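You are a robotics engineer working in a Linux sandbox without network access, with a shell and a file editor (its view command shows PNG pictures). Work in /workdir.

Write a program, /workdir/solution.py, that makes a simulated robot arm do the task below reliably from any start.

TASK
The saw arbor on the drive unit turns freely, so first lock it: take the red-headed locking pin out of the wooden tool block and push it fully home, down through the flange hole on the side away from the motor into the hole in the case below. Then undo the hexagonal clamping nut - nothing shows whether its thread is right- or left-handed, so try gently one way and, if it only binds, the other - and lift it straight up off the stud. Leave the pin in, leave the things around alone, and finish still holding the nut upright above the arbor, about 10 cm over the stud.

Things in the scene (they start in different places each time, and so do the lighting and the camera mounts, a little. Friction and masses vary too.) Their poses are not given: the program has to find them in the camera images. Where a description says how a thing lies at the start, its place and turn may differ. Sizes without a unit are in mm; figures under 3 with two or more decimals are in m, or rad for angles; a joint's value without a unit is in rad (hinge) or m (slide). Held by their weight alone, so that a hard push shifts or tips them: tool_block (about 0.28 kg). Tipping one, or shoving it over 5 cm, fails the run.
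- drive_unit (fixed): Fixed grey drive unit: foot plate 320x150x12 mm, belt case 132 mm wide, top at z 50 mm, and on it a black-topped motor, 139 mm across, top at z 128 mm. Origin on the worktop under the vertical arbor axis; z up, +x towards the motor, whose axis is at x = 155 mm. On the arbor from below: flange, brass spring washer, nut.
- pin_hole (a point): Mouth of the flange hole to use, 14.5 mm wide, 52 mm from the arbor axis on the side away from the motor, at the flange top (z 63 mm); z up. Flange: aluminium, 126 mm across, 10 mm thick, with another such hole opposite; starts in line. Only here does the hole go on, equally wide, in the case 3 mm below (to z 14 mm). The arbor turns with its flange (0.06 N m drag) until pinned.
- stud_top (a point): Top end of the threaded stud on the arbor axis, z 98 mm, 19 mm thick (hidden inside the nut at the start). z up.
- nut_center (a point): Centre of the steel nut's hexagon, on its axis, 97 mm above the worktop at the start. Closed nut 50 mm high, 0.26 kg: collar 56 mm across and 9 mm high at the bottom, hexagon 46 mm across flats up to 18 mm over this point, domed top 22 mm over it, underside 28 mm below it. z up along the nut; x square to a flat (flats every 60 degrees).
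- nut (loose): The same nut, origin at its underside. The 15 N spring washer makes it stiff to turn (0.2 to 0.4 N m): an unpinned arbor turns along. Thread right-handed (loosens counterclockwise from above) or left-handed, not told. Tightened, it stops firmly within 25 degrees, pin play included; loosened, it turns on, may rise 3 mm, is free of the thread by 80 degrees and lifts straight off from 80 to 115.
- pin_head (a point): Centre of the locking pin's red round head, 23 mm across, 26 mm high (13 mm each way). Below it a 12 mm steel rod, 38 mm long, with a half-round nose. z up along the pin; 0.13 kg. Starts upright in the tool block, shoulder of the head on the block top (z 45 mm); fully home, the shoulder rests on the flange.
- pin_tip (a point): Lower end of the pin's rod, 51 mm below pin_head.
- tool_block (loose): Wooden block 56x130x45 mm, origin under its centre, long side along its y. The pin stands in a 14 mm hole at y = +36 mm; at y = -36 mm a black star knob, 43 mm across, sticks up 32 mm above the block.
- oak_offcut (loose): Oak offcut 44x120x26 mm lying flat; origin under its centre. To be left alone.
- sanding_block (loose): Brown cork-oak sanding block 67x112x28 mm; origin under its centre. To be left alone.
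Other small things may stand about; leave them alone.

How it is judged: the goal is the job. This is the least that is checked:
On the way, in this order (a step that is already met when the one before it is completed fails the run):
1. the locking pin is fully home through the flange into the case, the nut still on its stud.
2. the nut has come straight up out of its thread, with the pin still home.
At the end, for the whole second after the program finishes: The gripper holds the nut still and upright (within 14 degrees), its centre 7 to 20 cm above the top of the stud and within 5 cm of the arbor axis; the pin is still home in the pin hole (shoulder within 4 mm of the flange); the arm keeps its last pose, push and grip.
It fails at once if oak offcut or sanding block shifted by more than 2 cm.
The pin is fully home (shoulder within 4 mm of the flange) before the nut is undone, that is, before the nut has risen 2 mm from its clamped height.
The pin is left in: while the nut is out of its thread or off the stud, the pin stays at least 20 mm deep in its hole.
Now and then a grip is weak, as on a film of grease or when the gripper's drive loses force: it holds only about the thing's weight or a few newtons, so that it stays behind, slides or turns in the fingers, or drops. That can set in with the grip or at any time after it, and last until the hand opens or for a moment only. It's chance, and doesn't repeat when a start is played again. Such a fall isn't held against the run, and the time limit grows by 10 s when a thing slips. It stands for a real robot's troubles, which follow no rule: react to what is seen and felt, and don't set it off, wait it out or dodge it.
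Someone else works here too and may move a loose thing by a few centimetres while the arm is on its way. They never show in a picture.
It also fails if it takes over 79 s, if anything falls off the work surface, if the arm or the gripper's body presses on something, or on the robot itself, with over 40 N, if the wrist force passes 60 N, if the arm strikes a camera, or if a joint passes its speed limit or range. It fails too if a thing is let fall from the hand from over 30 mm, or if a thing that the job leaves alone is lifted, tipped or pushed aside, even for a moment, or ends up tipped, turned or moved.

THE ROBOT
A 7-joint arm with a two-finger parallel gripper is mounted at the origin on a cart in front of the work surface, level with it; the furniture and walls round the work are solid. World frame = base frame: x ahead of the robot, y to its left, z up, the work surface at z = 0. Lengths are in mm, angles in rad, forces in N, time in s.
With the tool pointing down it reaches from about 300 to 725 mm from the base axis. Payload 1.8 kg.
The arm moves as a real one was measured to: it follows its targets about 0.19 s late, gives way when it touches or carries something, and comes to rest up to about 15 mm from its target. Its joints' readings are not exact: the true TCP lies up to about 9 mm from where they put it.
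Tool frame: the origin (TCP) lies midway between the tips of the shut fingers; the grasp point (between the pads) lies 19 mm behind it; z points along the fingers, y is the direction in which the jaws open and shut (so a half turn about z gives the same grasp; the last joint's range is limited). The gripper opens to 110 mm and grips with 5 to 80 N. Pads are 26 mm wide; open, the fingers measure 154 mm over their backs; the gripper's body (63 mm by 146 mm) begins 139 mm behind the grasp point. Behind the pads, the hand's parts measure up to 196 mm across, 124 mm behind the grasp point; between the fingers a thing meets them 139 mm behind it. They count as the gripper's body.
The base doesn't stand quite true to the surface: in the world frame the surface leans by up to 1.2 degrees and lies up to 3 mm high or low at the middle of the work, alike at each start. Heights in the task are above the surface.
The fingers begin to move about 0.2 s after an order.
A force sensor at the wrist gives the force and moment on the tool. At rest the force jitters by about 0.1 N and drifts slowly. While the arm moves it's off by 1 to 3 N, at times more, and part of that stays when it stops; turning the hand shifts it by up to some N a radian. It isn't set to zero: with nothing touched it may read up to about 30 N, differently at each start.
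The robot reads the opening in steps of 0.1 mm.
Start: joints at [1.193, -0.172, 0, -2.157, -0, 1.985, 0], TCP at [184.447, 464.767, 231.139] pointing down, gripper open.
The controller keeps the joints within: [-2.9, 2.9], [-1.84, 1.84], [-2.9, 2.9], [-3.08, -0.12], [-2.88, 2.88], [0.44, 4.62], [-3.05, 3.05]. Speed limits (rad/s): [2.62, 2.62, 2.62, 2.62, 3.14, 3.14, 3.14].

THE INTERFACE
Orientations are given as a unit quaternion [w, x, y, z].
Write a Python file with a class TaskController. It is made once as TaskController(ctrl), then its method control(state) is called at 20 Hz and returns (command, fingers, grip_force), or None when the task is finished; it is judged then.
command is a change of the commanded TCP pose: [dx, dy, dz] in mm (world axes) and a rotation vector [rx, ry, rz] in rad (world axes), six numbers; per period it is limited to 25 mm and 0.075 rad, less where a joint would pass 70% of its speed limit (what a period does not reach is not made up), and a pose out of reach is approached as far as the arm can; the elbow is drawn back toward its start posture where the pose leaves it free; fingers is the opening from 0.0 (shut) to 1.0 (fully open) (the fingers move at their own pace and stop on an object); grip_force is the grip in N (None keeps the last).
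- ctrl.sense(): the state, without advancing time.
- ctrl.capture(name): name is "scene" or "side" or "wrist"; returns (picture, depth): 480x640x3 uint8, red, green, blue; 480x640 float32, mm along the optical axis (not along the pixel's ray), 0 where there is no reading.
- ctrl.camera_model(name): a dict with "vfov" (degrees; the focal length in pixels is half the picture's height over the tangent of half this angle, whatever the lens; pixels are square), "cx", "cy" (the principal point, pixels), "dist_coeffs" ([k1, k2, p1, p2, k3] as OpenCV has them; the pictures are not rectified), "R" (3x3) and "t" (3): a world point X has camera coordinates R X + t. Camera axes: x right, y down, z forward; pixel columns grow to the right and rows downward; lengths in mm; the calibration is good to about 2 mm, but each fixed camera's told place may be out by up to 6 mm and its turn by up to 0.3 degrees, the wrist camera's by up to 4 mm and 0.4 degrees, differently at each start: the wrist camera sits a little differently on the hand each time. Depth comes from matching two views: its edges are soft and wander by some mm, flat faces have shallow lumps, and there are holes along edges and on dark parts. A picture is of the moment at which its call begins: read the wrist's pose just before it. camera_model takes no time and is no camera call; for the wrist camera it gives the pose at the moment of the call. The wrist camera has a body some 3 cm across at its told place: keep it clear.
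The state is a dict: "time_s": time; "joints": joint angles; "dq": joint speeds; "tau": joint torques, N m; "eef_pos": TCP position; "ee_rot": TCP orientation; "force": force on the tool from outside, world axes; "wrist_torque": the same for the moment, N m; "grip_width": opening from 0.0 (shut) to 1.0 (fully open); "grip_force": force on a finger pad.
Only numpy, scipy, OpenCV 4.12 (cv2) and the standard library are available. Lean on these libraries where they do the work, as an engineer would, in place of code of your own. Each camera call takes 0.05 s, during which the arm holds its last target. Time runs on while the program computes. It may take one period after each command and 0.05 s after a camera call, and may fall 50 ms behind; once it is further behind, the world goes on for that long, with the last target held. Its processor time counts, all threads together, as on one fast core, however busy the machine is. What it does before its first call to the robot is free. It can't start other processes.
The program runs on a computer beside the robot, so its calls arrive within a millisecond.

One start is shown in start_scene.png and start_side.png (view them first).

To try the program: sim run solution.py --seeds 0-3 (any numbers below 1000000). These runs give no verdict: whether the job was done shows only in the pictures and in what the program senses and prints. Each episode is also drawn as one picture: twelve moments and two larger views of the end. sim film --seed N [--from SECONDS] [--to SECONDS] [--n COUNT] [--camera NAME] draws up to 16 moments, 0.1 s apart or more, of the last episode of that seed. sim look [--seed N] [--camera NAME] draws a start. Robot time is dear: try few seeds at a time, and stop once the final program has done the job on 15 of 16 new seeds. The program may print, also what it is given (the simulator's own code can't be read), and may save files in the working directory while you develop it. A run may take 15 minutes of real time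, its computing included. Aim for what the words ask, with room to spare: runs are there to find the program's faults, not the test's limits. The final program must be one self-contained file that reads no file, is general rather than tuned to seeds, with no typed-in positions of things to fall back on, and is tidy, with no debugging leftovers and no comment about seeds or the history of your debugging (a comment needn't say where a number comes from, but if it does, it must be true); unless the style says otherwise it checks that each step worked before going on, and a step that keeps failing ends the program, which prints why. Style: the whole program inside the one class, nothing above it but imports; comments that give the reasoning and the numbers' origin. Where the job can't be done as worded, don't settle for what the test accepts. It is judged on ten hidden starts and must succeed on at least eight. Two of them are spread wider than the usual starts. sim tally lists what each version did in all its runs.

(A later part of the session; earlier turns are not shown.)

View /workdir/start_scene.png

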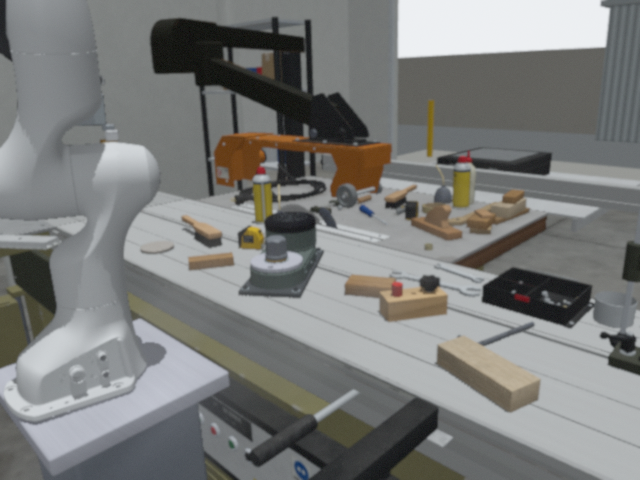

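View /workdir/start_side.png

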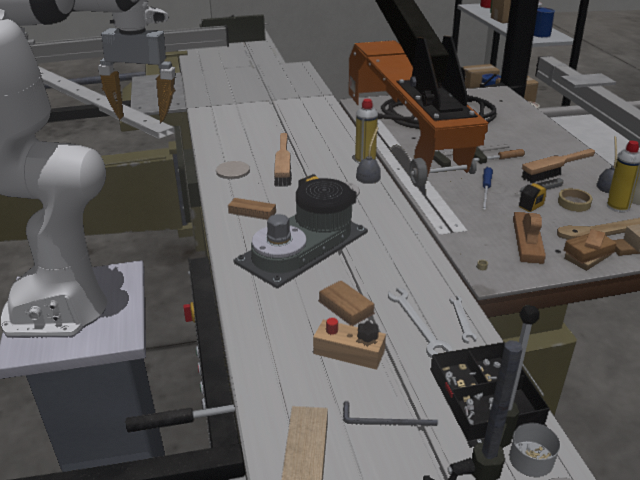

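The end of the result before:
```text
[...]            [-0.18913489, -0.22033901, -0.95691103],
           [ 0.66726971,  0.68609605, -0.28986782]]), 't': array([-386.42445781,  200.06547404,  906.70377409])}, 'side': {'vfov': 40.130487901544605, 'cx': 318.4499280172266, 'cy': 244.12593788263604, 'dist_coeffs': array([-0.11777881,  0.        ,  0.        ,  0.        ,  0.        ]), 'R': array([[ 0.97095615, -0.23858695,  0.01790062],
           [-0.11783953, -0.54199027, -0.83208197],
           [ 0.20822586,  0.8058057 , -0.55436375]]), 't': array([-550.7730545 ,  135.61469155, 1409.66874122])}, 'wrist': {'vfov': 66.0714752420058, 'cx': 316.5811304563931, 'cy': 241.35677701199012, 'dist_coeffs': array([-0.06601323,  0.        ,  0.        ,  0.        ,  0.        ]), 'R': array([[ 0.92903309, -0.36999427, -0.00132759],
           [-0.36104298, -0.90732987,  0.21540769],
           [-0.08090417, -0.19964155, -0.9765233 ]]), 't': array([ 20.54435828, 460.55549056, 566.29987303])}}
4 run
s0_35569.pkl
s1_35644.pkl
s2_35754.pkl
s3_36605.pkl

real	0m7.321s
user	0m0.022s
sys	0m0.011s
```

```bash
cd /workdir; cat > u.py <<'E'
import numpy as np, cv2, pickle, glob
from scipy.spatial.transform import Rotation as Rot
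def K(m):
    f=240/np.tan(np.radians(m['vfov'])/2); return np.array([[f,0,m['cx']],[0,f,m['cy']],[0,0,1]])
def rays(m):
    g=np.mgrid[0:480,0:640][::-1].reshape(2,-1).T.astype(float)
    n=cv2.undistortPoints(g[:,None],K(m),m['dist_coeffs'])[:,0]
    return np.c_[n,np.ones(len(n))].reshape(480,640,3)
def cloud(m,d): return (rays(m)*d[...,None]-m['t'])@m['R']
def top(P,rgb,d,x=(200,900),y=(-500,500),s=2):
    ok=(d>0)&(P[...,0]>x[0])&(P[...,0]<x[1])&(P[...,1]>y[0])&(P[...,1]<y[1])&(P[...,2]>-20)&(P[...,2]<200)
    p=P[ok];c=rgb[ok];o=np.argsort(p[:,2]);p=p[o];c=c[o]
    H=int((x[1]-x[0])/s)+1;W=int((y[1]-y[0])/s)+1
    im=np.zeros((H,W,3),np.uint8);h=np.zeros((H,W),np.uint8)
    i=((x[1]-p[:,0])/s).astype(int);j=((y[1]-p[:,1])/s).astype(int)
    im[i,j]=c[:,::-1];h[i,j]=np.clip((p[:,2]+20)*1.6,1,255)
    hh=cv2.applyColorMap(h,cv2.COLORMAP_TURBO);hh[h==0]=0
    return np.hstack([im,hh])
E
cat > a0.py <<'E'
from u import *
out=[]
for f in sorted(glob.glob('data/s*'))[:2]:
    d=pickle.load(open(f,'rb'))
    for n in ('side','scene'):
        m,rgb,dep=d[n];out.append(top(cloud(m,dep),rgb,dep,s=2.5))
cv2.imwrite('t.png',np.vstack([np.hstack(out[:2]),np.hstack(out[2:])]))
m,rgb,dep=d['wrist'];st=d['st']
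R=Rot.from_quat(st['ee_rot'],scalar_first=True).as_matrix()
print(R.T@(-m['R'].T@m['t']-st['eef_pos']), R.T@m['R'].T)
cv2.imwrite('t2.png',np.hstack([cv2.applyColorMap(np.clip(dep/2,0,255).astype(np.uint8),cv2.COLORMAP_TURBO),cv2.applyColorMap(np.clip((d['side'][2]-800)/4,0,255).astype(np.uint8),cv2.COLORMAP_TURBO)]))
E
python3 a0.py
```

View /workdir/t.png

View /workdir/t2.png

```text
[  71.57939181  -19.6053358  -221.7106251 ] [[-6.15220976e-04 -9.76096162e-01 -2.17338226e-01]
 [ 9.99999068e-01 -3.35650589e-04 -1.32325158e-03]
 [ 1.21867108e-03 -2.17338837e-01  9.76095459e-01]]
```

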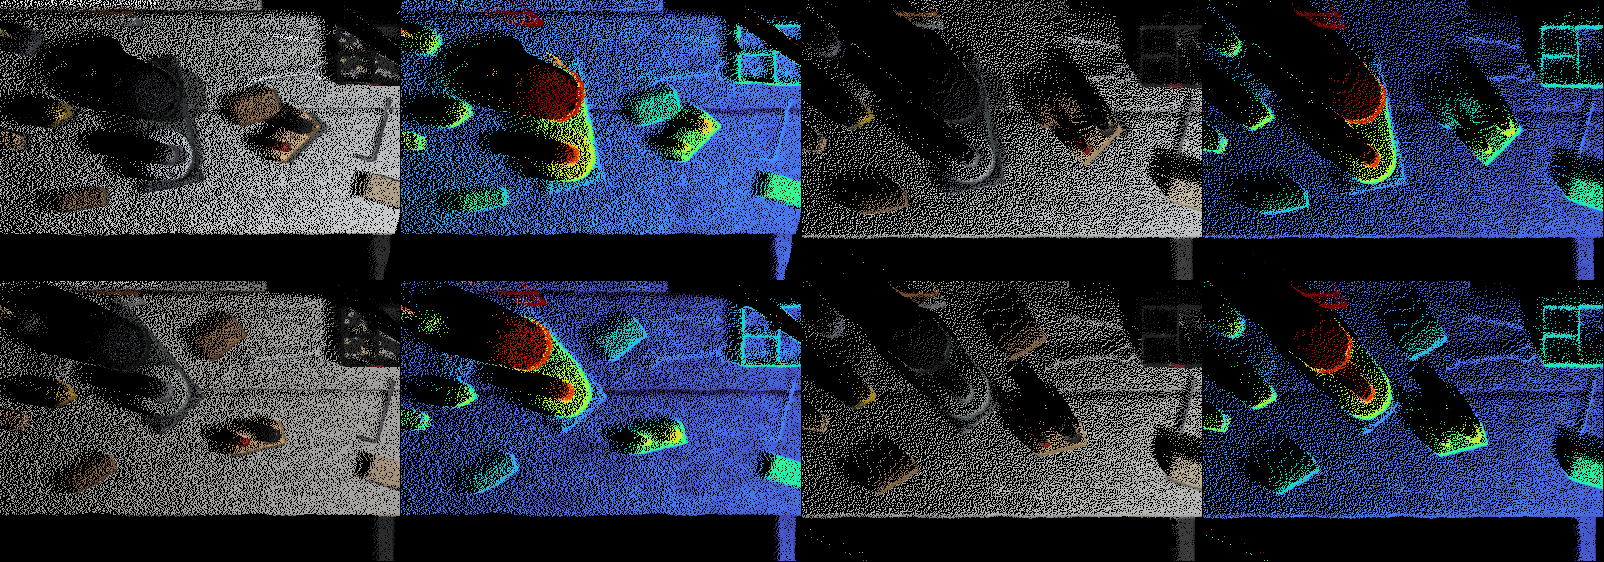

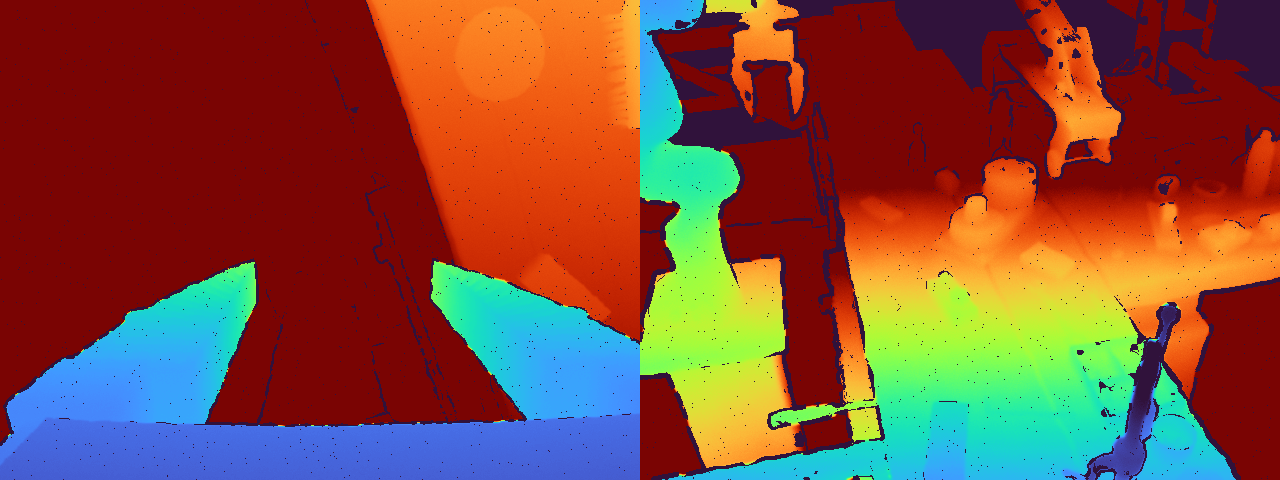

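```bash
cd /workdir; cat > a1.py <<'E'
from u import *
import time
from scipy import ndimage
def plane(P):
    q=P[(P[:,0]>330)&(P[:,0]<750)&(abs(P[:,1])<400)&(abs(P[:,2])<25)]
    A=np.c_[q[:,:2],np.ones(len(q))];k=np.ones(len(q),bool)
    for tol in (10,6,4,3,3):
        c=np.linalg.lstsq(A[k],q[k,2],rcond=None)[0];k=abs(A@c-q[:,2])<tol
    return c,np.std((A@c-q[:,2])[k])
for f in sorted(glob.glob('data/s*')):
    d=pickle.load(open(f,'rb'))
    for n in ('side','scene'):
        m,rgb,dep=d[n];P=cloud(m,dep);c,s=plane(P[dep>0]);h=P[...,2]-P[...,:2]@c[:2]-c[2]
        r=rgb.astype(int);red=(r[...,0]>2.2*r[...,1])&(r[...,0]>2.2*r[...,2])&(r[...,0]>50)&(dep>0)
        l,k=ndimage.label(red);print(f,n,c,s)
        for i in range(1,k+1):
            q=P[l==i]
            if len(q)>15 and 300<np.median(q[:,0])<800 and abs(np.median(q[:,1]))<500: print('  ',len(q),np.median(q,0).round(),np.median(h[l==i]).round(),np.median(r[l==i],0))
        k=(dep>0)&(h>100)&(h<140)&(P[...,0]>350)&(P[...,0]<800)&(abs(P[...,1])<300)
        l,k=ndimage.label(k)
        for i in range(1,k+1):
            q=P[l==i]
            if len(q)>35:print('  hi',len(q),np.median(q,0).round(),np.median(h[l==i]).round())
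E
python3 a1.py
```

```text
data/s0_35569.pkl side [-7.62673520e-04  9.36415881e-03  6.86486498e+00] 1.569561527099011
   128 [ 531. -215.   65.] 61.0 [80.  17.5 16. ]
   51 [ 689. -431.   37.] 34.0 [81. 23. 27.]
  hi 1609 [656.  89. 133.] 126.0
  hi 224 [512.  68. 118.] 111.0
data/s0_35569.pkl scene [-4.14994867e-03  1.00085334e-02  5.05081275e+00] 1.43455942330048
   95 [ 523. -213.   60.] 59.0 [121.  28.  24.]
   65 [ 684. -435.   34.] 36.0 [120.  35.  40.]
  hi 831 [630.  81. 126.] 123.0
  hi 162 [497.  70. 115.] 111.0
data/s1_35644.pkl side [-0.0059113   0.0045685   2.71304974] 1.5846181074650887
   116 [ 496. -117.   61.] 62.0 [96.  20.  18.5]
   49 [ 686. -444.   34.] 38.0 [85. 23. 26.]
  hi 1384 [732. 165. 126.] 127.0
  hi 236 [623.  82. 113.] 114.0
data/s1_35644.pkl scene [-2.06793086e-03  8.50413595e-03  4.10815804e+00] 1.4040608324247048
   93 [ 492. -110.   61.] 58.0 [131.  32.  26.]
   78 [ 688. -439.   35.] 36.0 [113.5  32.   36. ]
  hi 845 [697. 150. 123.] 119.0
data/s2_35754.pkl side [-2.74603312e-03  4.40042311e-04 -1.21575187e+00] 1.5850012838029117
   135 [ 554. -222.   57.] 60.0 [68. 14. 13.]
   47 [ 689. -439.   30.] 34.0 [78. 20. 22.]
  hi 1410 [634. 113. 122.] 125.0
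  hi 229 [507.  46. 109.] 112.0
data/s2_35754.pkl scene [-7.31984945e-04  1.68418289e-03  1.56310359e+00] 1.3713920769426362
   96 [ 543. -218.   61.] 61.0 [78.5 18.5 16.5]
   74 [ 684. -436.   35.] 35.0 [78. 21. 24.]
  hi 821 [608. 104. 123.] 122.0
  hi 176 [493.  49. 113.] 112.0
data/s3_36605.pkl side [-0.00910895  0.00787108  3.831654  ] 1.5864627826220756
   156 [ 449. -248.   60.] 62.0 [78. 18. 17.]
   53 [ 681. -437.   31.] 36.0 [83. 22. 25.]
  hi 1621 [712.  -6. 123.] 126.0
  hi 271 [560. -19. 112.] 113.0
data/s3_36605.pkl scene [-4.92846122e-03  8.90779105e-03  9.28131893e+00] 1.3929554632780186
   45 [ 448. -250.   73.] 68.0 [180.  64.  61.]
   19 [ 683. -450.   37.] 35.0 [122.  48.  52.]
  hi 817 [683. -16. 127.] 121.0
  hi 178 [551. -27. 118.] 112.0
```

```bash
cd /workdir; cat > p1.py <<'E'
import numpy as np, pickle, time, os
from scipy.spatial.transform import Rotation as Rot
class TaskController:
    def __init__(s,ctrl):
        s.c=ctrl; s.g=s.run(); s.log=[]; s.caps=[]; s.fing=1.0; s.F=20
    def control(s,st):
        s.st=st
        if not s.log: s.p=st['eef_pos'].copy(); s.R=Rot.from_quat(st['ee_rot'],scalar_first=True)
        s.log.append((st,s.p.copy(),s.R.as_quat()))
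        try: p,R=next(s.g)
        except StopIteration:
            pickle.dump((s.log,s.caps),open('data/m0.pkl','wb'));return None
        c=np.r_[p-s.p,(R*s.R.inv()).as_rotvec()];s.p=p;s.R=R
        return c,s.fing,s.F
    def down(s,y): return Rot.from_euler('z',y)*Rot.from_euler('x',np.pi)
    def mv(s,p,y,T,w=1.0):
        p0=s.p.copy();R0=s.R;rv=(s.down(y)*R0.inv()).as_rotvec();n=int(T*20)
        for i in range(1,n+1):
            u=i/n;u=u*u*(3-2*u)
            yield p0+(np.array(p)-p0)*u,Rot.from_rotvec(rv*u)*R0
        for i in range(int(w*20)): yield s.p,s.R
    def cap(s):
        st=s.c.sense();m=s.c.camera_model('wrist');s.caps.append((st,m)+tuple(s.c.capture('wrist')))
    def run(s):
        yield from s.mv([500,68,230],0.15,2.5);s.cap()
        yield from s.mv([460,60,150],0.15,1);s.cap()
        s.fing=0.4
        yield from s.mv([460,60,130],0.15,.5);s.cap()
        for k in range(5): yield from s.mv([461+k,60,130],0.15,.05,.5)
        for k in range(5): yield from s.mv([465,61+k,130],0.15,.05,.5)
        for k in range(5): yield from s.mv([465,65,131+k],0.15,.05,.5)
        s.fing=0.7
        yield from s.mv([512,68,150],0.15,1);s.cap()
        yield from s.mv([512,68,150],1.7,2);s.cap()
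        yield from s.mv([512,68,150],0,2);s.cap()
        s.fing=0.5
        yield from s.mv([531,-213,150],-.4,2);s.cap()
        yield from s.mv([531,-213,95],-.4,1);s.cap()
        s.fing=0
        yield from s.mv([531,-213,130],-.4,1);s.cap()
E
sim run p1.py --seeds 0; cat > a2.py <<'E'
from u import *
np.set_printoptions(precision=2,suppress=True,linewidth=200)
log,caps=pickle.load(open('data/m0.pkl','rb'))
for i,(st,p,q) in enumerate(log):
    if i%4==0:
        R=Rot.from_quat(st['ee_rot'],scalar_first=True)
        print('%.2f'%st['time_s'],p,st['eef_pos']-p,np.degrees((R*Rot.from_quat(q).inv()).as_rotvec()),st['force']-log[0][0]['force'],st['wrist_torque']-log[0][0]['wrist_torque'],round(st['grip_width']*110,1))
ims=[c[2][...,::-1] for c in caps]
cv2.imwrite('t.png',np.vstack([np.hstack(ims[i:i+3]) for i in (0,3,6)]))
E
python3 a2.py
```

View /workdir/t.png

```text
seed 0: ran (32.0 s)
  peaks (forces smoothed over 0.04 s; joint_speed as a share of its limit): {'wrist_N': 0.91, 'joint_speed': 0.4}
seed 0 drawn, picture: /workdir/pics/film_5_0.png
1 run
0.00 [184.92 465.19 231.98] [0. 0. 0.] [0. 0. 0.] [0. 0. 0.] [0. 0. 0.] 109.9
0.20 [190.65 457.97 231.94] [-5.36  7.09  0.05] [0.01 0.   1.04] [-0.69  0.26 -0.16] [0.01 0.04 0.  ] 109.9
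0.40 [206.54 437.94 231.84] [-13.98  23.73  -0.13] [0.02 0.1  3.12] [-1.02  0.79  0.42] [0.09 0.08 0.01] 109.9
0.60 [230.66 407.53 231.69] [-19.13  37.67  -1.78] [-0.08  0.46  4.82] [-0.75  0.57 -0.14] [0.07 0.03 0.  ] 109.9
0.80 [261.07 369.2  231.5 ] [-22.64  45.96  -1.84] [0.04 0.76 5.92] [-0.37  0.67 -0.44] [ 0.03 -0.    0.01] 109.9
1.00 [295.83 325.38 231.28] [-24.39  50.11  -0.92] [0.21 0.68 6.7 ] [ 0.54  0.36 -0.63] [-0.01  0.    0.  ] 109.9
1.20 [333.01 278.5  231.05] [-25.29  51.15  -0.46] [0.38 0.53 7.15] [ 1.54  0.66 -0.39] [-0.06 -0.    0.01] 109.9
1.40 [370.68 231.02 230.81] [-25.59  49.61  -0.27] [0.53 0.38 7.27] [ 1.21  0.69 -0.49] [-0.09  0.01  0.01] 109.9
1.60 [406.9  185.36 230.58] [-26.93  45.06  -0.95] [0.62 0.38 7.03] [2.01 0.24 0.2 ] [-0.1  -0.06  0.01] 109.9
1.80 [439.73 143.98 230.38] [-31.93  37.92  -1.09] [0.91 0.42 6.43] [ 1.13 -0.98 -0.44] [-0.2   0.04  0.02] 109.9
2.00 [467.23 109.31 230.21] [-31.33  31.16   1.2 ] [1.09 0.17 5.43] [ 1.87 -1.73  0.19] [-0.22  0.06  0.03] 109.9
2.20 [487.48  83.79 230.08] [-25.29  21.     1.58] [ 0.53 -0.01  4.25] [ 1.31 -1.98  0.05] [-0.2   0.05  0.05] 109.9
2.40 [498.53  69.86 230.01] [-15.84   7.69   0.75] [-0.34 -0.1   2.8 ] [ 2.35 -1.96 -0.47] [-0.19  0.05  0.06] 109.9
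2.60 [500.  68. 230.] [-5.41 -4.36 -0.39] [-0.66 -0.05  0.97] [ 2.37 -2.45 -0.22] [-0.18  0.03  0.05] 109.9
2.80 [500.  68. 230.] [-2.3  -5.91 -1.06] [-0.75  0.01  0.48] [ 2.34 -1.81 -0.34] [-0.1   0.07  0.07] 109.9
3.00 [500.  68. 230.] [-2.32 -4.15 -0.77] [-0.77 -0.02  0.48] [ 2.11 -1.96 -0.14] [-0.07  0.09  0.06] 109.9
3.20 [500.  68. 230.] [-2.28 -4.14 -0.33] [-0.78 -0.06  0.33] [ 2.13 -1.9  -0.17] [-0.09  0.09  0.05] 109.9
3.40 [500.  68. 230.] [-2.3  -4.39 -0.26] [-0.81 -0.06  0.17] [ 2.15 -1.81 -0.09] [-0.09  0.11  0.06] 109.9
3.65 [498.88  67.78 227.76] [-1.22 -4.14  1.92] [-0.85 -0.05  0.02] [ 2.01 -1.66 -0.14] [-0.08  0.1   0.06] 109.9
3.85 [491.36  66.27 212.72] [ 5.85 -3.09 15.67] [-0.95  0.09 -0.09] [ 2.47 -1.77  0.61] [-0.07  0.04  0.06] 109.9
4.05 [480.  64. 190.] [13.   -2.18 25.7 ] [-1.09  0.36 -0.15] [ 2.51 -1.69  0.58] [-0.07  0.04  0.07] 109.9
4.25 [468.64  61.73 167.28] [15.29 -1.94 22.55] [-1.16  0.67 -0.21] [ 2.41 -2.17  0.3 ] [-0.07  0.03  0.07] 109.9
4.45 [461.12  60.22 152.24] [11.89 -2.62 12.08] [-1.21  1.   -0.26] [ 2.37 -1.47 -0.94] [-0.07  0.05  0.05] 109.9
4.65 [460.  60. 150.] [ 4.97 -3.99 -1.32] [-1.28  1.24 -0.29] [ 2.09 -1.75 -1.02] [-0.08  0.07  0.05] 109.9
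4.85 [460.  60. 150.] [ 2.98 -4.5  -3.19] [-1.33  1.21 -0.31] [ 2.14 -2.05 -0.4 ] [-0.07  0.05  0.06] 109.9
5.05 [460.  60. 150.] [ 3.7  -4.25 -1.24] [-1.28  0.98 -0.38] [ 1.96 -1.82 -0.1 ] [-0.06  0.05  0.06] 109.9
5.25 [460.  60. 150.] [ 3.76 -4.16 -0.87] [-1.26  0.95 -0.4 ] [ 1.93 -2.14 -0.14] [-0.06  0.05  0.06] 109.9
5.45 [460.  60. 150.] [ 3.57 -4.13 -0.94] [-1.24  0.96 -0.4 ] [ 2.03 -1.78 -0.09] [-0.07  0.05  0.06] 109.9
5.70 [460.    60.   147.92] [ 3.5  -4.11  1.18] [-1.23  0.96 -0.4 ] [ 1.94 -1.71 -0.14] [-0.06  0.04  0.07] 109.9
5.90 [460.    60.   137.04] [ 3.35 -3.94 10.25] [-1.17  0.84 -0.39] [ 2.3  -2.09  0.5 ] [-0.07  0.04  0.07] 84.2
6.10 [460.  60. 130.] [ 1.54 -3.8   9.77] [-1.05  0.57 -0.37] [ 2.19 -1.31  0.09] [-0.06  0.08  0.06] 44.9
6.30 [460.  60. 130.] [-0.61 -4.02  2.99] [-1.05  0.67 -0.36] [ 1.85 -1.91 -0.37] [-0.07  0.08  0.06] 44.0
6.50 [460.  60. 130.] [-0.58 -4.01  2.36] [-1.04  0.68 -0.37] [ 2.22 -1.53  0.09] [-0.08  0.07  0.07] 44.0
6.70 [460.  60. 130.] [-0.51 -4.01  2.42] [-1.04  0.67 -0.37] [ 2.2  -1.63  0.05] [-0.07  0.07  0.06] 44.0
6.90 [460.  60. 130.] [-0.49 -4.    2.47] [-1.04  0.66 -0.37] [ 1.99 -1.82  0.22] [-0.07  0.06  0.07] 44.0
7.10 [460.  60. 130.] [-0.49 -3.98  2.5 ] [-1.03  0.66 -0.37] [ 2.15 -1.46  0.01] [-0.06  0.07  0.06] 44.0
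7.35 [461.  60. 130.] [-1.33 -4.    2.58] [-1.02  0.63 -0.37] [ 2.32 -1.47  0.18] [-0.08  0.06  0.06] 44.0
7.55 [461.  60. 130.] [-1.24 -4.06  2.62] [-1.02  0.62 -0.37] [ 2.15 -1.69  0.12] [-0.07  0.06  0.05] 44.0
7.75 [462.  60. 130.] [-2.24 -4.03  2.64] [-1.01  0.62 -0.37] [ 2.15 -1.67 -0.17] [-0.06  0.07  0.05] 44.0
7.95 [462.  60. 130.] [-2.02 -4.06  2.67] [-1.    0.59 -0.37] [ 2.35 -1.65 -0.04] [-0.07  0.06  0.06] 44.0
8.15 [462.  60. 130.] [-1.96 -4.11  2.63] [-1.    0.58 -0.37] [ 2.29 -1.54  0.07] [-0.07  0.06  0.05] 44.0
8.35 [463.  60. 130.] [-2.97 -4.1   2.6 ] [-1.    0.59 -0.37] [ 2.12 -1.8   0.28] [-0.07  0.07  0.06] 44.0
8.55 [463.  60. 130.] [-2.68 -4.15  2.37] [-0.99  0.56 -0.37] [ 2.12 -1.69 -0.1 ] [-0.06  0.07  0.06] 44.0
8.75 [463.  60. 130.] [-2.67 -4.19  2.19] [-0.99  0.57 -0.37] [ 2.14 -1.74 -0.15] [-0.07  0.06  0.07] 44.0
8.95 [464.  60. 130.] [-3.58 -4.17  2.16] [-0.99  0.56 -0.37] [ 1.93 -1.7   0.09] [-0.08  0.07  0.06] 44.0
9.15 [464.  60. 130.] [-3.38 -4.24  1.91] [-0.99  0.54 -0.37] [ 2.12 -1.89 -0.  ] [-0.07  0.08  0.06] 44.0
9.35 [464.  60. 130.] [-3.38 -4.27  1.8 ] [-0.99  0.55 -0.37] [ 2.2  -1.88  0.02] [-0.07  0.07  0.06] 44.0
9.55 [465.  60. 130.] [-4.19 -4.26  1.73] [-0.98  0.53 -0.37] [ 2.18 -1.8   0.04] [-0.07  0.07  0.05] 44.0
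9.75 [465.  60. 130.] [-4.07 -4.35  1.48] [-0.98  0.53 -0.37] [ 1.95 -2.11  0.02] [-0.08  0.07  0.05] 44.0
9.95 [465.  61. 130.] [-4.11 -5.36  1.4 ] [-0.98  0.54 -0.37] [ 2.13 -1.92  0.21] [-0.08  0.07  0.07] 44.0
10.15 [465.  61. 130.] [-4.14 -4.7   1.42] [-0.98  0.53 -0.32] [ 2.21 -1.67 -0.04] [-0.07  0.07  0.06] 44.0
10.35 [465.  61. 130.] [-4.19 -4.25  1.42] [-0.97  0.53 -0.29] [ 2.23 -1.94 -0.02] [-0.08  0.07  0.06] 44.0
10.55 [465.  62. 130.] [-4.19 -5.35  1.41] [-0.98  0.53 -0.31] [ 2.31 -1.83  0.02] [-0.08  0.07  0.07] 44.0
10.75 [465.  62. 130.] [-4.24 -4.56  1.39] [-0.96  0.53 -0.25] [ 1.95 -1.79  0.09] [-0.07  0.07  0.06] 44.0
10.95 [465.  62. 130.] [-4.3  -4.31  1.34] [-0.96  0.53 -0.24] [ 2.15 -1.78  0.09] [-0.08  0.07  0.07] 44.0
11.15 [465.  63. 130.] [-4.28 -5.3   1.35] [-0.96  0.53 -0.25] [ 2.06 -1.87 -0.14] [-0.09  0.08  0.06] 44.0
11.35 [465.  63. 130.] [-4.35 -4.46  1.32] [-0.95  0.52 -0.17] [ 1.93 -1.79 -0.13] [-0.07  0.07  0.07] 44.0
11.55 [465.  63. 130.] [-4.36 -4.4   1.29] [-0.95  0.53 -0.17] [ 2.17 -1.63  0.01] [-0.07  0.08  0.07] 44.0
11.75 [465.  64. 130.] [-4.37 -5.13  1.28] [-0.95  0.52 -0.16] [ 2.17 -2.12 -0.01] [-0.08  0.07  0.06] 44.0
11.95 [465.  64. 130.] [-4.45 -4.45  1.24] [-0.94  0.53 -0.1 ] [ 2.36 -1.84 -0.34] [-0.07  0.07  0.06] 44.0
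12.15 [465.  65. 130.] [-4.44 -5.48  1.25] [-0.94  0.52 -0.11] [ 2.34 -1.81 -0.16] [-0.08  0.06  0.06] 44.0
12.35 [465.  65. 130.] [-4.5  -4.94  1.2 ] [-0.93  0.52 -0.07] [ 2.29 -1.65 -0.14] [-0.08  0.08  0.07] 44.0
12.55 [465.  65. 130.] [-4.55 -4.49  1.18] [-0.93  0.52 -0.03] [ 2.22 -1.75  0.04] [-0.07  0.08  0.06] 44.0
12.75 [465.  65. 131.] [-4.54 -4.57  0.18] [-0.93  0.52 -0.04] [ 2.07 -1.8   0.08] [-0.09  0.07  0.06] 44.0
12.95 [465.  65. 131.] [-4.49 -4.6   0.2 ] [-0.93  0.52 -0.04] [ 2.09 -1.7  -0.1 ] [-0.08  0.07  0.06] 44.0
13.15 [465.  65. 131.] [-4.49 -4.6   0.22] [-0.93  0.52 -0.04] [ 2.39 -1.79 -0.04] [-0.08  0.07  0.06] 44.0
13.35 [465.  65. 132.] [-4.39 -4.59 -0.71] [-0.93  0.51 -0.05] [ 2.23 -1.75  0.06] [-0.08  0.08  0.06] 44.0
13.55 [465.  65. 132.] [-3.8  -4.49 -0.21] [-0.92  0.44 -0.05] [ 2.03 -1.6  -0.03] [-0.08  0.08  0.06] 44.0
13.75 [465.  65. 132.] [-3.72 -4.49 -0.14] [-0.92  0.44 -0.05] [ 1.85 -1.71  0.01] [-0.08  0.08  0.07] 44.0
13.95 [465.  65. 133.] [-3.48 -4.45 -0.94] [-0.92  0.41 -0.06] [ 1.71 -1.62  0.1 ] [-0.07  0.08  0.07] 44.0
14.15 [465.  65. 133.] [-3.03 -4.38 -0.56] [-0.91  0.36 -0.06] [ 1.92 -1.44  0.04] [-0.07  0.09  0.07] 44.0
14.35 [465.  65. 134.] [-3.01 -4.39 -1.55] [-0.91  0.36 -0.06] [ 1.98 -1.75  0.08] [-0.08  0.08  0.06] 44.0
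14.55 [465.  65. 134.] [-2.62 -4.33 -1.22] [-0.91  0.32 -0.06] [ 1.91 -1.7  -0.  ] [-0.08  0.09  0.06] 44.0
14.75 [465.  65. 134.] [-2.3  -4.28 -0.95] [-0.9   0.28 -0.06] [ 1.9  -1.84 -0.07] [-0.08  0.08  0.07] 44.0
14.95 [465.  65. 135.] [-2.3  -4.28 -1.95] [-0.9   0.28 -0.07] [ 1.88 -1.77 -0.31] [-0.08  0.1   0.07] 44.0
15.15 [465.  65. 135.] [-1.76 -4.21 -1.49] [-0.89  0.22 -0.07] [ 1.6  -1.74 -0.06] [-0.08  0.09  0.06] 44.0
15.35 [465.  65. 135.] [-1.58 -4.16 -1.34] [-0.89  0.2  -0.07] [ 1.89 -2.01  0.17] [-0.08  0.1   0.07] 44.0
15.55 [467.86  65.18 135.91] [-4.4  -4.37 -2.23] [-0.89  0.2  -0.07] [ 1.87 -2.09 -0.28] [-0.08  0.1   0.06] 44.0
15.75 [478.24  65.85 139.23] [-11.74  -4.77  -3.35] [-0.85 -0.09 -0.09] [ 2.12 -1.96 -0.34] [-0.08  0.15  0.06] 73.7
15.95 [492.01  66.72 143.62] [-14.28  -4.75  -2.92] [-0.77 -0.78 -0.17] [ 1.9  -1.49 -0.01] [-0.1   0.16  0.06] 76.9
16.15 [504.66  67.53 147.66] [-10.89  -4.32  -2.66] [-0.71 -1.41 -0.28] [ 2.37 -1.81 -0.3 ] [-0.09  0.17  0.07] 77.0
16.35 [511.66  67.98 149.89] [-4.78 -3.94 -1.82] [-0.75 -1.46 -0.37] [ 2.19 -2.04  0.24] [-0.08  0.15  0.07] 77.0
16.55 [512.  68. 150.] [ 2.64 -3.52 -0.68] [-0.79 -1.38 -0.4 ] [ 2.29 -1.49  0.15] [-0.08  0.13  0.08] 77.0
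16.75 [512.  68. 150.] [ 4.08 -3.43 -1.23] [-0.81 -1.28 -0.4 ] [ 1.93 -1.5  -0.01] [-0.08  0.16  0.07] 77.0
16.95 [512.  68. 150.] [ 3.93 -3.45 -1.35] [-0.82 -1.25 -0.4 ] [ 2.1  -1.76  0.06] [-0.09  0.16  0.07] 77.0
17.15 [512.  68. 150.] [ 3.93 -3.46 -1.35] [-0.82 -1.25 -0.4 ] [ 1.85 -1.94 -0.12] [-0.08  0.17  0.07] 77.0
17.35 [512.  68. 150.] [ 3.92 -3.5  -1.36] [-0.82 -1.25 -0.4 ] [ 2.13 -1.75 -0.16] [-0.08  0.16  0.08] 77.0
17.60 [512.  68. 150.] [ 3.93 -3.53 -1.36] [-0.81 -1.26 -1.75] [ 1.99 -1.88 -0.34] [-0.09  0.16  0.07] 77.0
17.80 [512.  68. 150.] [ 3.94 -3.52 -1.35] [-0.76 -1.28 -5.45] [ 2.05 -1.43  0.32] [-0.07  0.16  0.06] 77.0
18.00 [512.  68. 150.] [ 3.94 -3.52 -1.34] [-0.73 -1.31 -8.85] [ 1.66 -0.98  0.08] [-0.08  0.15  0.06] 77.0
18.20 [512.  68. 150.] [ 3.92 -3.52 -1.36] [ -0.7   -1.32 -11.35] [ 1.28 -1.63 -0.4 ] [-0.07  0.14  0.04] 77.0
18.40 [512.  68. 150.] [ 3.93 -3.52 -1.35] [ -0.68  -1.33 -12.82] [ 1.45 -0.41  0.22] [-0.05  0.12  0.02] 77.0
18.60 [512.  68. 150.] [ 3.94 -3.54 -1.36] [ -0.68  -1.34 -13.27] [0.09 0.2  0.03] [-0.04  0.11  0.02] 77.0
18.80 [512.  68. 150.] [ 3.94 -3.53 -1.34] [ -0.68  -1.33 -12.67] [0.08 0.59 0.18] [-0.02  0.1   0.01] 77.0
19.00 [512.  68. 150.] [ 3.93 -3.51 -1.36] [ -0.7   -1.32 -11.03] [-0.71 -0.51 -0.01] [-0.    0.1   0.02] 77.0
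19.20 [512.  68. 150.] [ 3.93 -3.51 -1.35] [-0.73 -1.3  -8.35] [-1.17  0.07  0.43] [0.03 0.09 0.01] 77.0
19.40 [512.  68. 150.] [ 3.93 -3.49 -1.35] [-0.77 -1.28 -4.62] [-1.42 -0.24 -0.44] [0.04 0.1  0.03] 77.0
19.60 [512.  68. 150.] [ 3.93 -3.47 -1.35] [-0.8  -1.25 -1.35] [-1.14  0.33  0.06] [0.05 0.09 0.02] 77.0
19.80 [512.  68. 150.] [ 3.92 -3.48 -1.35] [-0.81 -1.25 -0.63] [-1.42  0.42  0.26] [0.06 0.09 0.02] 77.0
20.00 [512.  68. 150.] [ 3.9  -3.48 -1.37] [-0.81 -1.24 -0.51] [-1.41  0.18  0.22] [0.05 0.1  0.02] 77.0
20.20 [512.  68. 150.] [ 3.9  -3.49 -1.37] [-0.81 -1.24 -0.48] [-1.31  0.03  0.34] [0.06 0.1  0.02] 77.0
20.40 [512.  68. 150.] [ 3.91 -3.48 -1.36] [-0.81 -1.24 -0.48] [-1.58  0.12  0.19] [0.06 0.1  0.02] 77.0
20.65 [512.  68. 150.] [ 3.89 -3.48 -1.38] [-0.82 -1.23  1.08] [-1.38  0.19  0.28] [0.04 0.09 0.02] 77.0
20.85 [512.  68. 150.] [ 3.75 -2.51 -1.38] [-0.68 -1.17  6.21] [-1.42 -0.13  0.48] [0.04 0.09 0.03] 77.0
21.05 [512.  68. 150.] [ 3.72 -2.32 -1.38] [-0.68 -1.15 10.24] [-1.45  0.07  0.14] [0.02 0.09 0.02] 77.0
21.25 [512.  68. 150.] [ 3.77 -2.7  -1.37] [-0.7  -1.13 13.01] [-0.    0.2   0.17] [0.02 0.08 0.01] 77.0
21.45 [512.  68. 150.] [ 3.85 -3.39 -1.38] [-0.72 -1.12 14.61] [-0.05 -0.01  0.11] [-0.02  0.09  0.02] 77.0
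21.65 [512.  68. 150.] [ 3.87 -3.62 -1.39] [-0.73 -1.12 15.09] [0.6  0.69 0.2 ] [-0.04  0.11  0.03] 77.0
21.85 [512.  68. 150.] [ 3.87 -3.59 -1.38] [-0.73 -1.12 14.44] [ 2.09 -0.55  0.83] [-0.06  0.11  0.04] 77.0
22.05 [512.  68. 150.] [ 3.9  -3.72 -1.37] [-0.73 -1.13 12.64] [ 1.57 -1.    0.26] [-0.08  0.14  0.05] 77.0
22.25 [512.  68. 150.] [ 3.93 -3.86 -1.35] [-0.71 -1.15  9.7 ] [ 1.53 -1.62  0.11] [-0.08  0.16  0.05] 77.0
22.45 [512.  68. 150.] [ 3.94 -3.95 -1.36] [-0.67 -1.18  5.61] [ 2.17 -1.57  0.2 ] [-0.09  0.16  0.06] 77.0
22.65 [512.  68. 150.] [ 3.95 -4.   -1.35] [-0.63 -1.2   2.02] [ 2.03 -2.16  0.16] [-0.1   0.18  0.07] 77.0
22.85 [512.  68. 150.] [ 3.94 -3.97 -1.35] [-0.62 -1.2   1.24] [ 2.43 -1.8  -0.03] [-0.09  0.17  0.08] 77.0
23.05 [512.  68. 150.] [ 3.92 -3.96 -1.36] [-0.62 -1.2   1.1 ] [ 2.16 -1.98  0.3 ] [-0.09  0.17  0.08] 77.0
23.25 [512.  68. 150.] [ 3.94 -3.97 -1.35] [-0.62 -1.2   1.07] [ 2.33 -1.96  0.05] [-0.09  0.17  0.07] 77.0
23.45 [512.  68. 150.] [ 3.92 -3.95 -1.37] [-0.62 -1.2   1.07] [ 2.2  -2.01  0.07] [-0.09  0.18  0.08] 77.0
23.70 [512.3  63.5 150. ] [ 3.62  0.51 -1.36] [-0.62 -1.2   1.42] [ 2.25 -1.93  0.26] [-0.08  0.18  0.08] 77.0
23.90 [513.54  45.2  150.  ] [ 2.78 14.82 -1.39] [-0.64 -1.17  2.44] [ 2.38 -1.05 -0.08] [0.   0.19 0.08] 56.5
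24.10 [515.52  15.94 150.  ] [ 2.49 26.06 -1.42] [-0.64 -1.13  2.81] [ 2.23 -0.96  0.17] [-0.01  0.18  0.08] 55.0
24.30 [518.01 -20.91 150.  ] [ 1.65 32.3  -1.38] [-0.61 -1.1   2.57] [ 2.63 -1.9  -0.17] [-0.06  0.19  0.1 ] 55.0
24.50 [520.79 -61.97 150.  ] [ 0.42 35.45 -0.74] [-0.61 -1.14  2.66] [ 2.11 -2.97 -0.05] [-0.08  0.2   0.1 ] 55.0
24.70 [ 523.62 -103.88  150.  ] [-0.59 35.5  -0.09] [-0.71 -1.17  2.71] [ 1.8  -2.58 -0.1 ] [-0.11  0.21  0.1 ] 55.0
24.90 [ 526.28 -143.25  150.  ] [-1.5  32.3   0.29] [-0.94 -1.13  2.57] [ 2.2  -2.56  0.04] [-0.1   0.21  0.11] 55.0
25.10 [ 528.55 -176.72  150.  ] [-2.26 25.92  0.49] [-1.24 -1.    2.21] [ 1.99 -3.07 -0.19] [-0.11  0.23  0.12] 55.0
25.30 [ 530.18 -200.93  150.  ] [-2.15 17.49  0.44] [-1.33 -0.9   1.54] [ 2.1  -3.78  0.31] [-0.11  0.24  0.12] 55.0
25.50 [ 530.96 -212.48  150.  ] [-1.07  6.09  0.08] [-1.37 -0.81  0.61] [ 2.49 -3.55  0.06] [-0.13  0.22  0.12] 55.0
25.70 [ 531. -213.  150.] [ 0.33 -4.41 -0.59] [-1.4  -0.71 -0.23] [ 1.99 -3.86  0.42] [-0.13  0.21  0.13] 55.0
25.90 [ 531. -213.  150.] [ 1.23 -5.07 -0.96] [-1.38 -0.65 -0.26] [ 2.17 -3.07  0.15] [-0.07  0.22  0.12] 55.0
26.10 [ 531. -213.  150.] [ 1.81 -3.7  -0.93] [-1.31 -0.67 -0.14] [ 2.22 -3.21  0.55] [-0.07  0.21  0.13] 55.0
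26.30 [ 531. -213.  150.] [ 1.9  -3.57 -0.97] [-1.25 -0.69 -0.14] [ 2.27 -3.21 -0.04] [-0.08  0.22  0.12] 55.0
26.50 [ 531. -213.  150.] [ 1.94 -3.5  -1.01] [-1.2  -0.71 -0.15] [ 2.09 -3.31  0.32] [-0.08  0.23  0.12] 55.0
26.75 [ 531.   -213.    146.66] [ 2.07 -3.22  2.26] [-1.13 -0.73 -0.14] [ 2.13 -3.4   0.12] [-0.1   0.23  0.12] 55.0
26.95 [ 531.  -213.   134.5] [ 1.45 -2.87 12.22] [-1.03 -0.53 -0.14] [ 2.05 -3.33  0.38] [-0.08  0.2   0.12] 55.0
27.15 [ 531.   -213.    118.39] [-1.58 -1.93 18.7 ] [-0.74  0.38 -0.14] [ 2.28 -3.51  0.41] [-0.08  0.2   0.11] 55.0
27.35 [ 531.   -213.    103.59] [-1.73 -2.28 18.01] [-0.67  0.83 -0.12] [ 2.3  -3.09 -0.2 ] [-0.11  0.13  0.11] 55.0
27.55 [ 531.  -213.    95.4] [-1.8  -2.55 10.11] [-0.67  1.01 -0.09] [ 2.27 -2.96 -0.66] [-0.11  0.13  0.12] 55.0
27.75 [ 531. -213.   95.] [-2.13 -2.5   2.  ] [-0.62  1.16 -0.08] [ 2.08 -3.37 -0.33] [-0.11  0.13  0.1 ] 55.0
27.95 [ 531. -213.   95.] [-1.87 -2.39  1.42] [-0.57  1.13 -0.09] [ 2.17 -3.47  0.37] [-0.11  0.13  0.12] 55.0
28.15 [ 531. -213.   95.] [-1.72 -2.24  1.39] [-0.52  1.09 -0.09] [ 2.22 -3.33 -0.2 ] [-0.11  0.12  0.12] 55.0
28.35 [ 531. -213.   95.] [-1.61 -2.    1.36] [-0.47  1.07 -0.09] [ 2.03 -3.38  0.07] [-0.11  0.12  0.11] 55.0
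28.55 [ 531. -213.   95.] [-1.54 -1.82  1.32] [-0.42  1.06 -0.09] [ 2.27 -3.23 -0.14] [-0.12  0.13  0.11] 55.0
28.80 [ 531.   -213.     97.13] [-1.48 -1.62 -0.86] [-0.37  1.04 -0.09] [ 2.35 -3.22  0.03] [-0.12  0.13  0.1 ] 55.0
29.00 [ 531.   -213.    104.86] [-1.4  -1.47 -8.58] [-0.33  1.02 -0.09] [ 2.46 -3.23  0.02] [-0.12  0.13  0.11] 11.6
29.20 [ 531.   -213.    115.12] [  0.53  -1.96 -15.35] [-0.42  0.66 -0.09] [ 2.14 -3.7  -0.29] [-0.1   0.16  0.1 ] 0.4
29.40 [ 531.   -213.    124.53] [  5.4   -3.51 -15.15] [-0.7  -0.27 -0.09] [ 2.   -3.45  0.19] [-0.11  0.17  0.12] 0.4
29.60 [ 531.   -213.    129.75] [  6.52  -3.61 -10.42] [-0.74 -0.56 -0.09] [ 1.93 -3.07 -0.28] [-0.11  0.22  0.12] 0.4
29.80 [ 531. -213.  130.] [ 6.7  -3.44 -5.02] [-0.73 -0.68 -0.09] [ 2.08 -2.98  0.39] [-0.1   0.21  0.12] 0.4
30.00 [ 531. -213.  130.] [ 6.63 -3.29 -4.59] [-0.7  -0.69 -0.09] [ 2.2  -3.09 -0.17] [-0.1   0.21  0.12] 0.4
30.20 [ 531. -213.  130.] [ 6.6  -3.16 -4.64] [-0.68 -0.68 -0.09] [ 2.27 -3.14 -0.07] [-0.11  0.22  0.12] 0.4
30.40 [ 531. -213.  130.] [ 6.63 -3.08 -4.64] [-0.66 -0.69 -0.09] [ 2.31 -3.1   0.12] [-0.1   0.22  0.12] 0.4
30.60 [ 531. -213.  130.] [ 6.66 -3.02 -4.65] [-0.64 -0.7  -0.09] [ 2.41 -3.32  0.24] [-0.1   0.22  0.11] 0.4
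```

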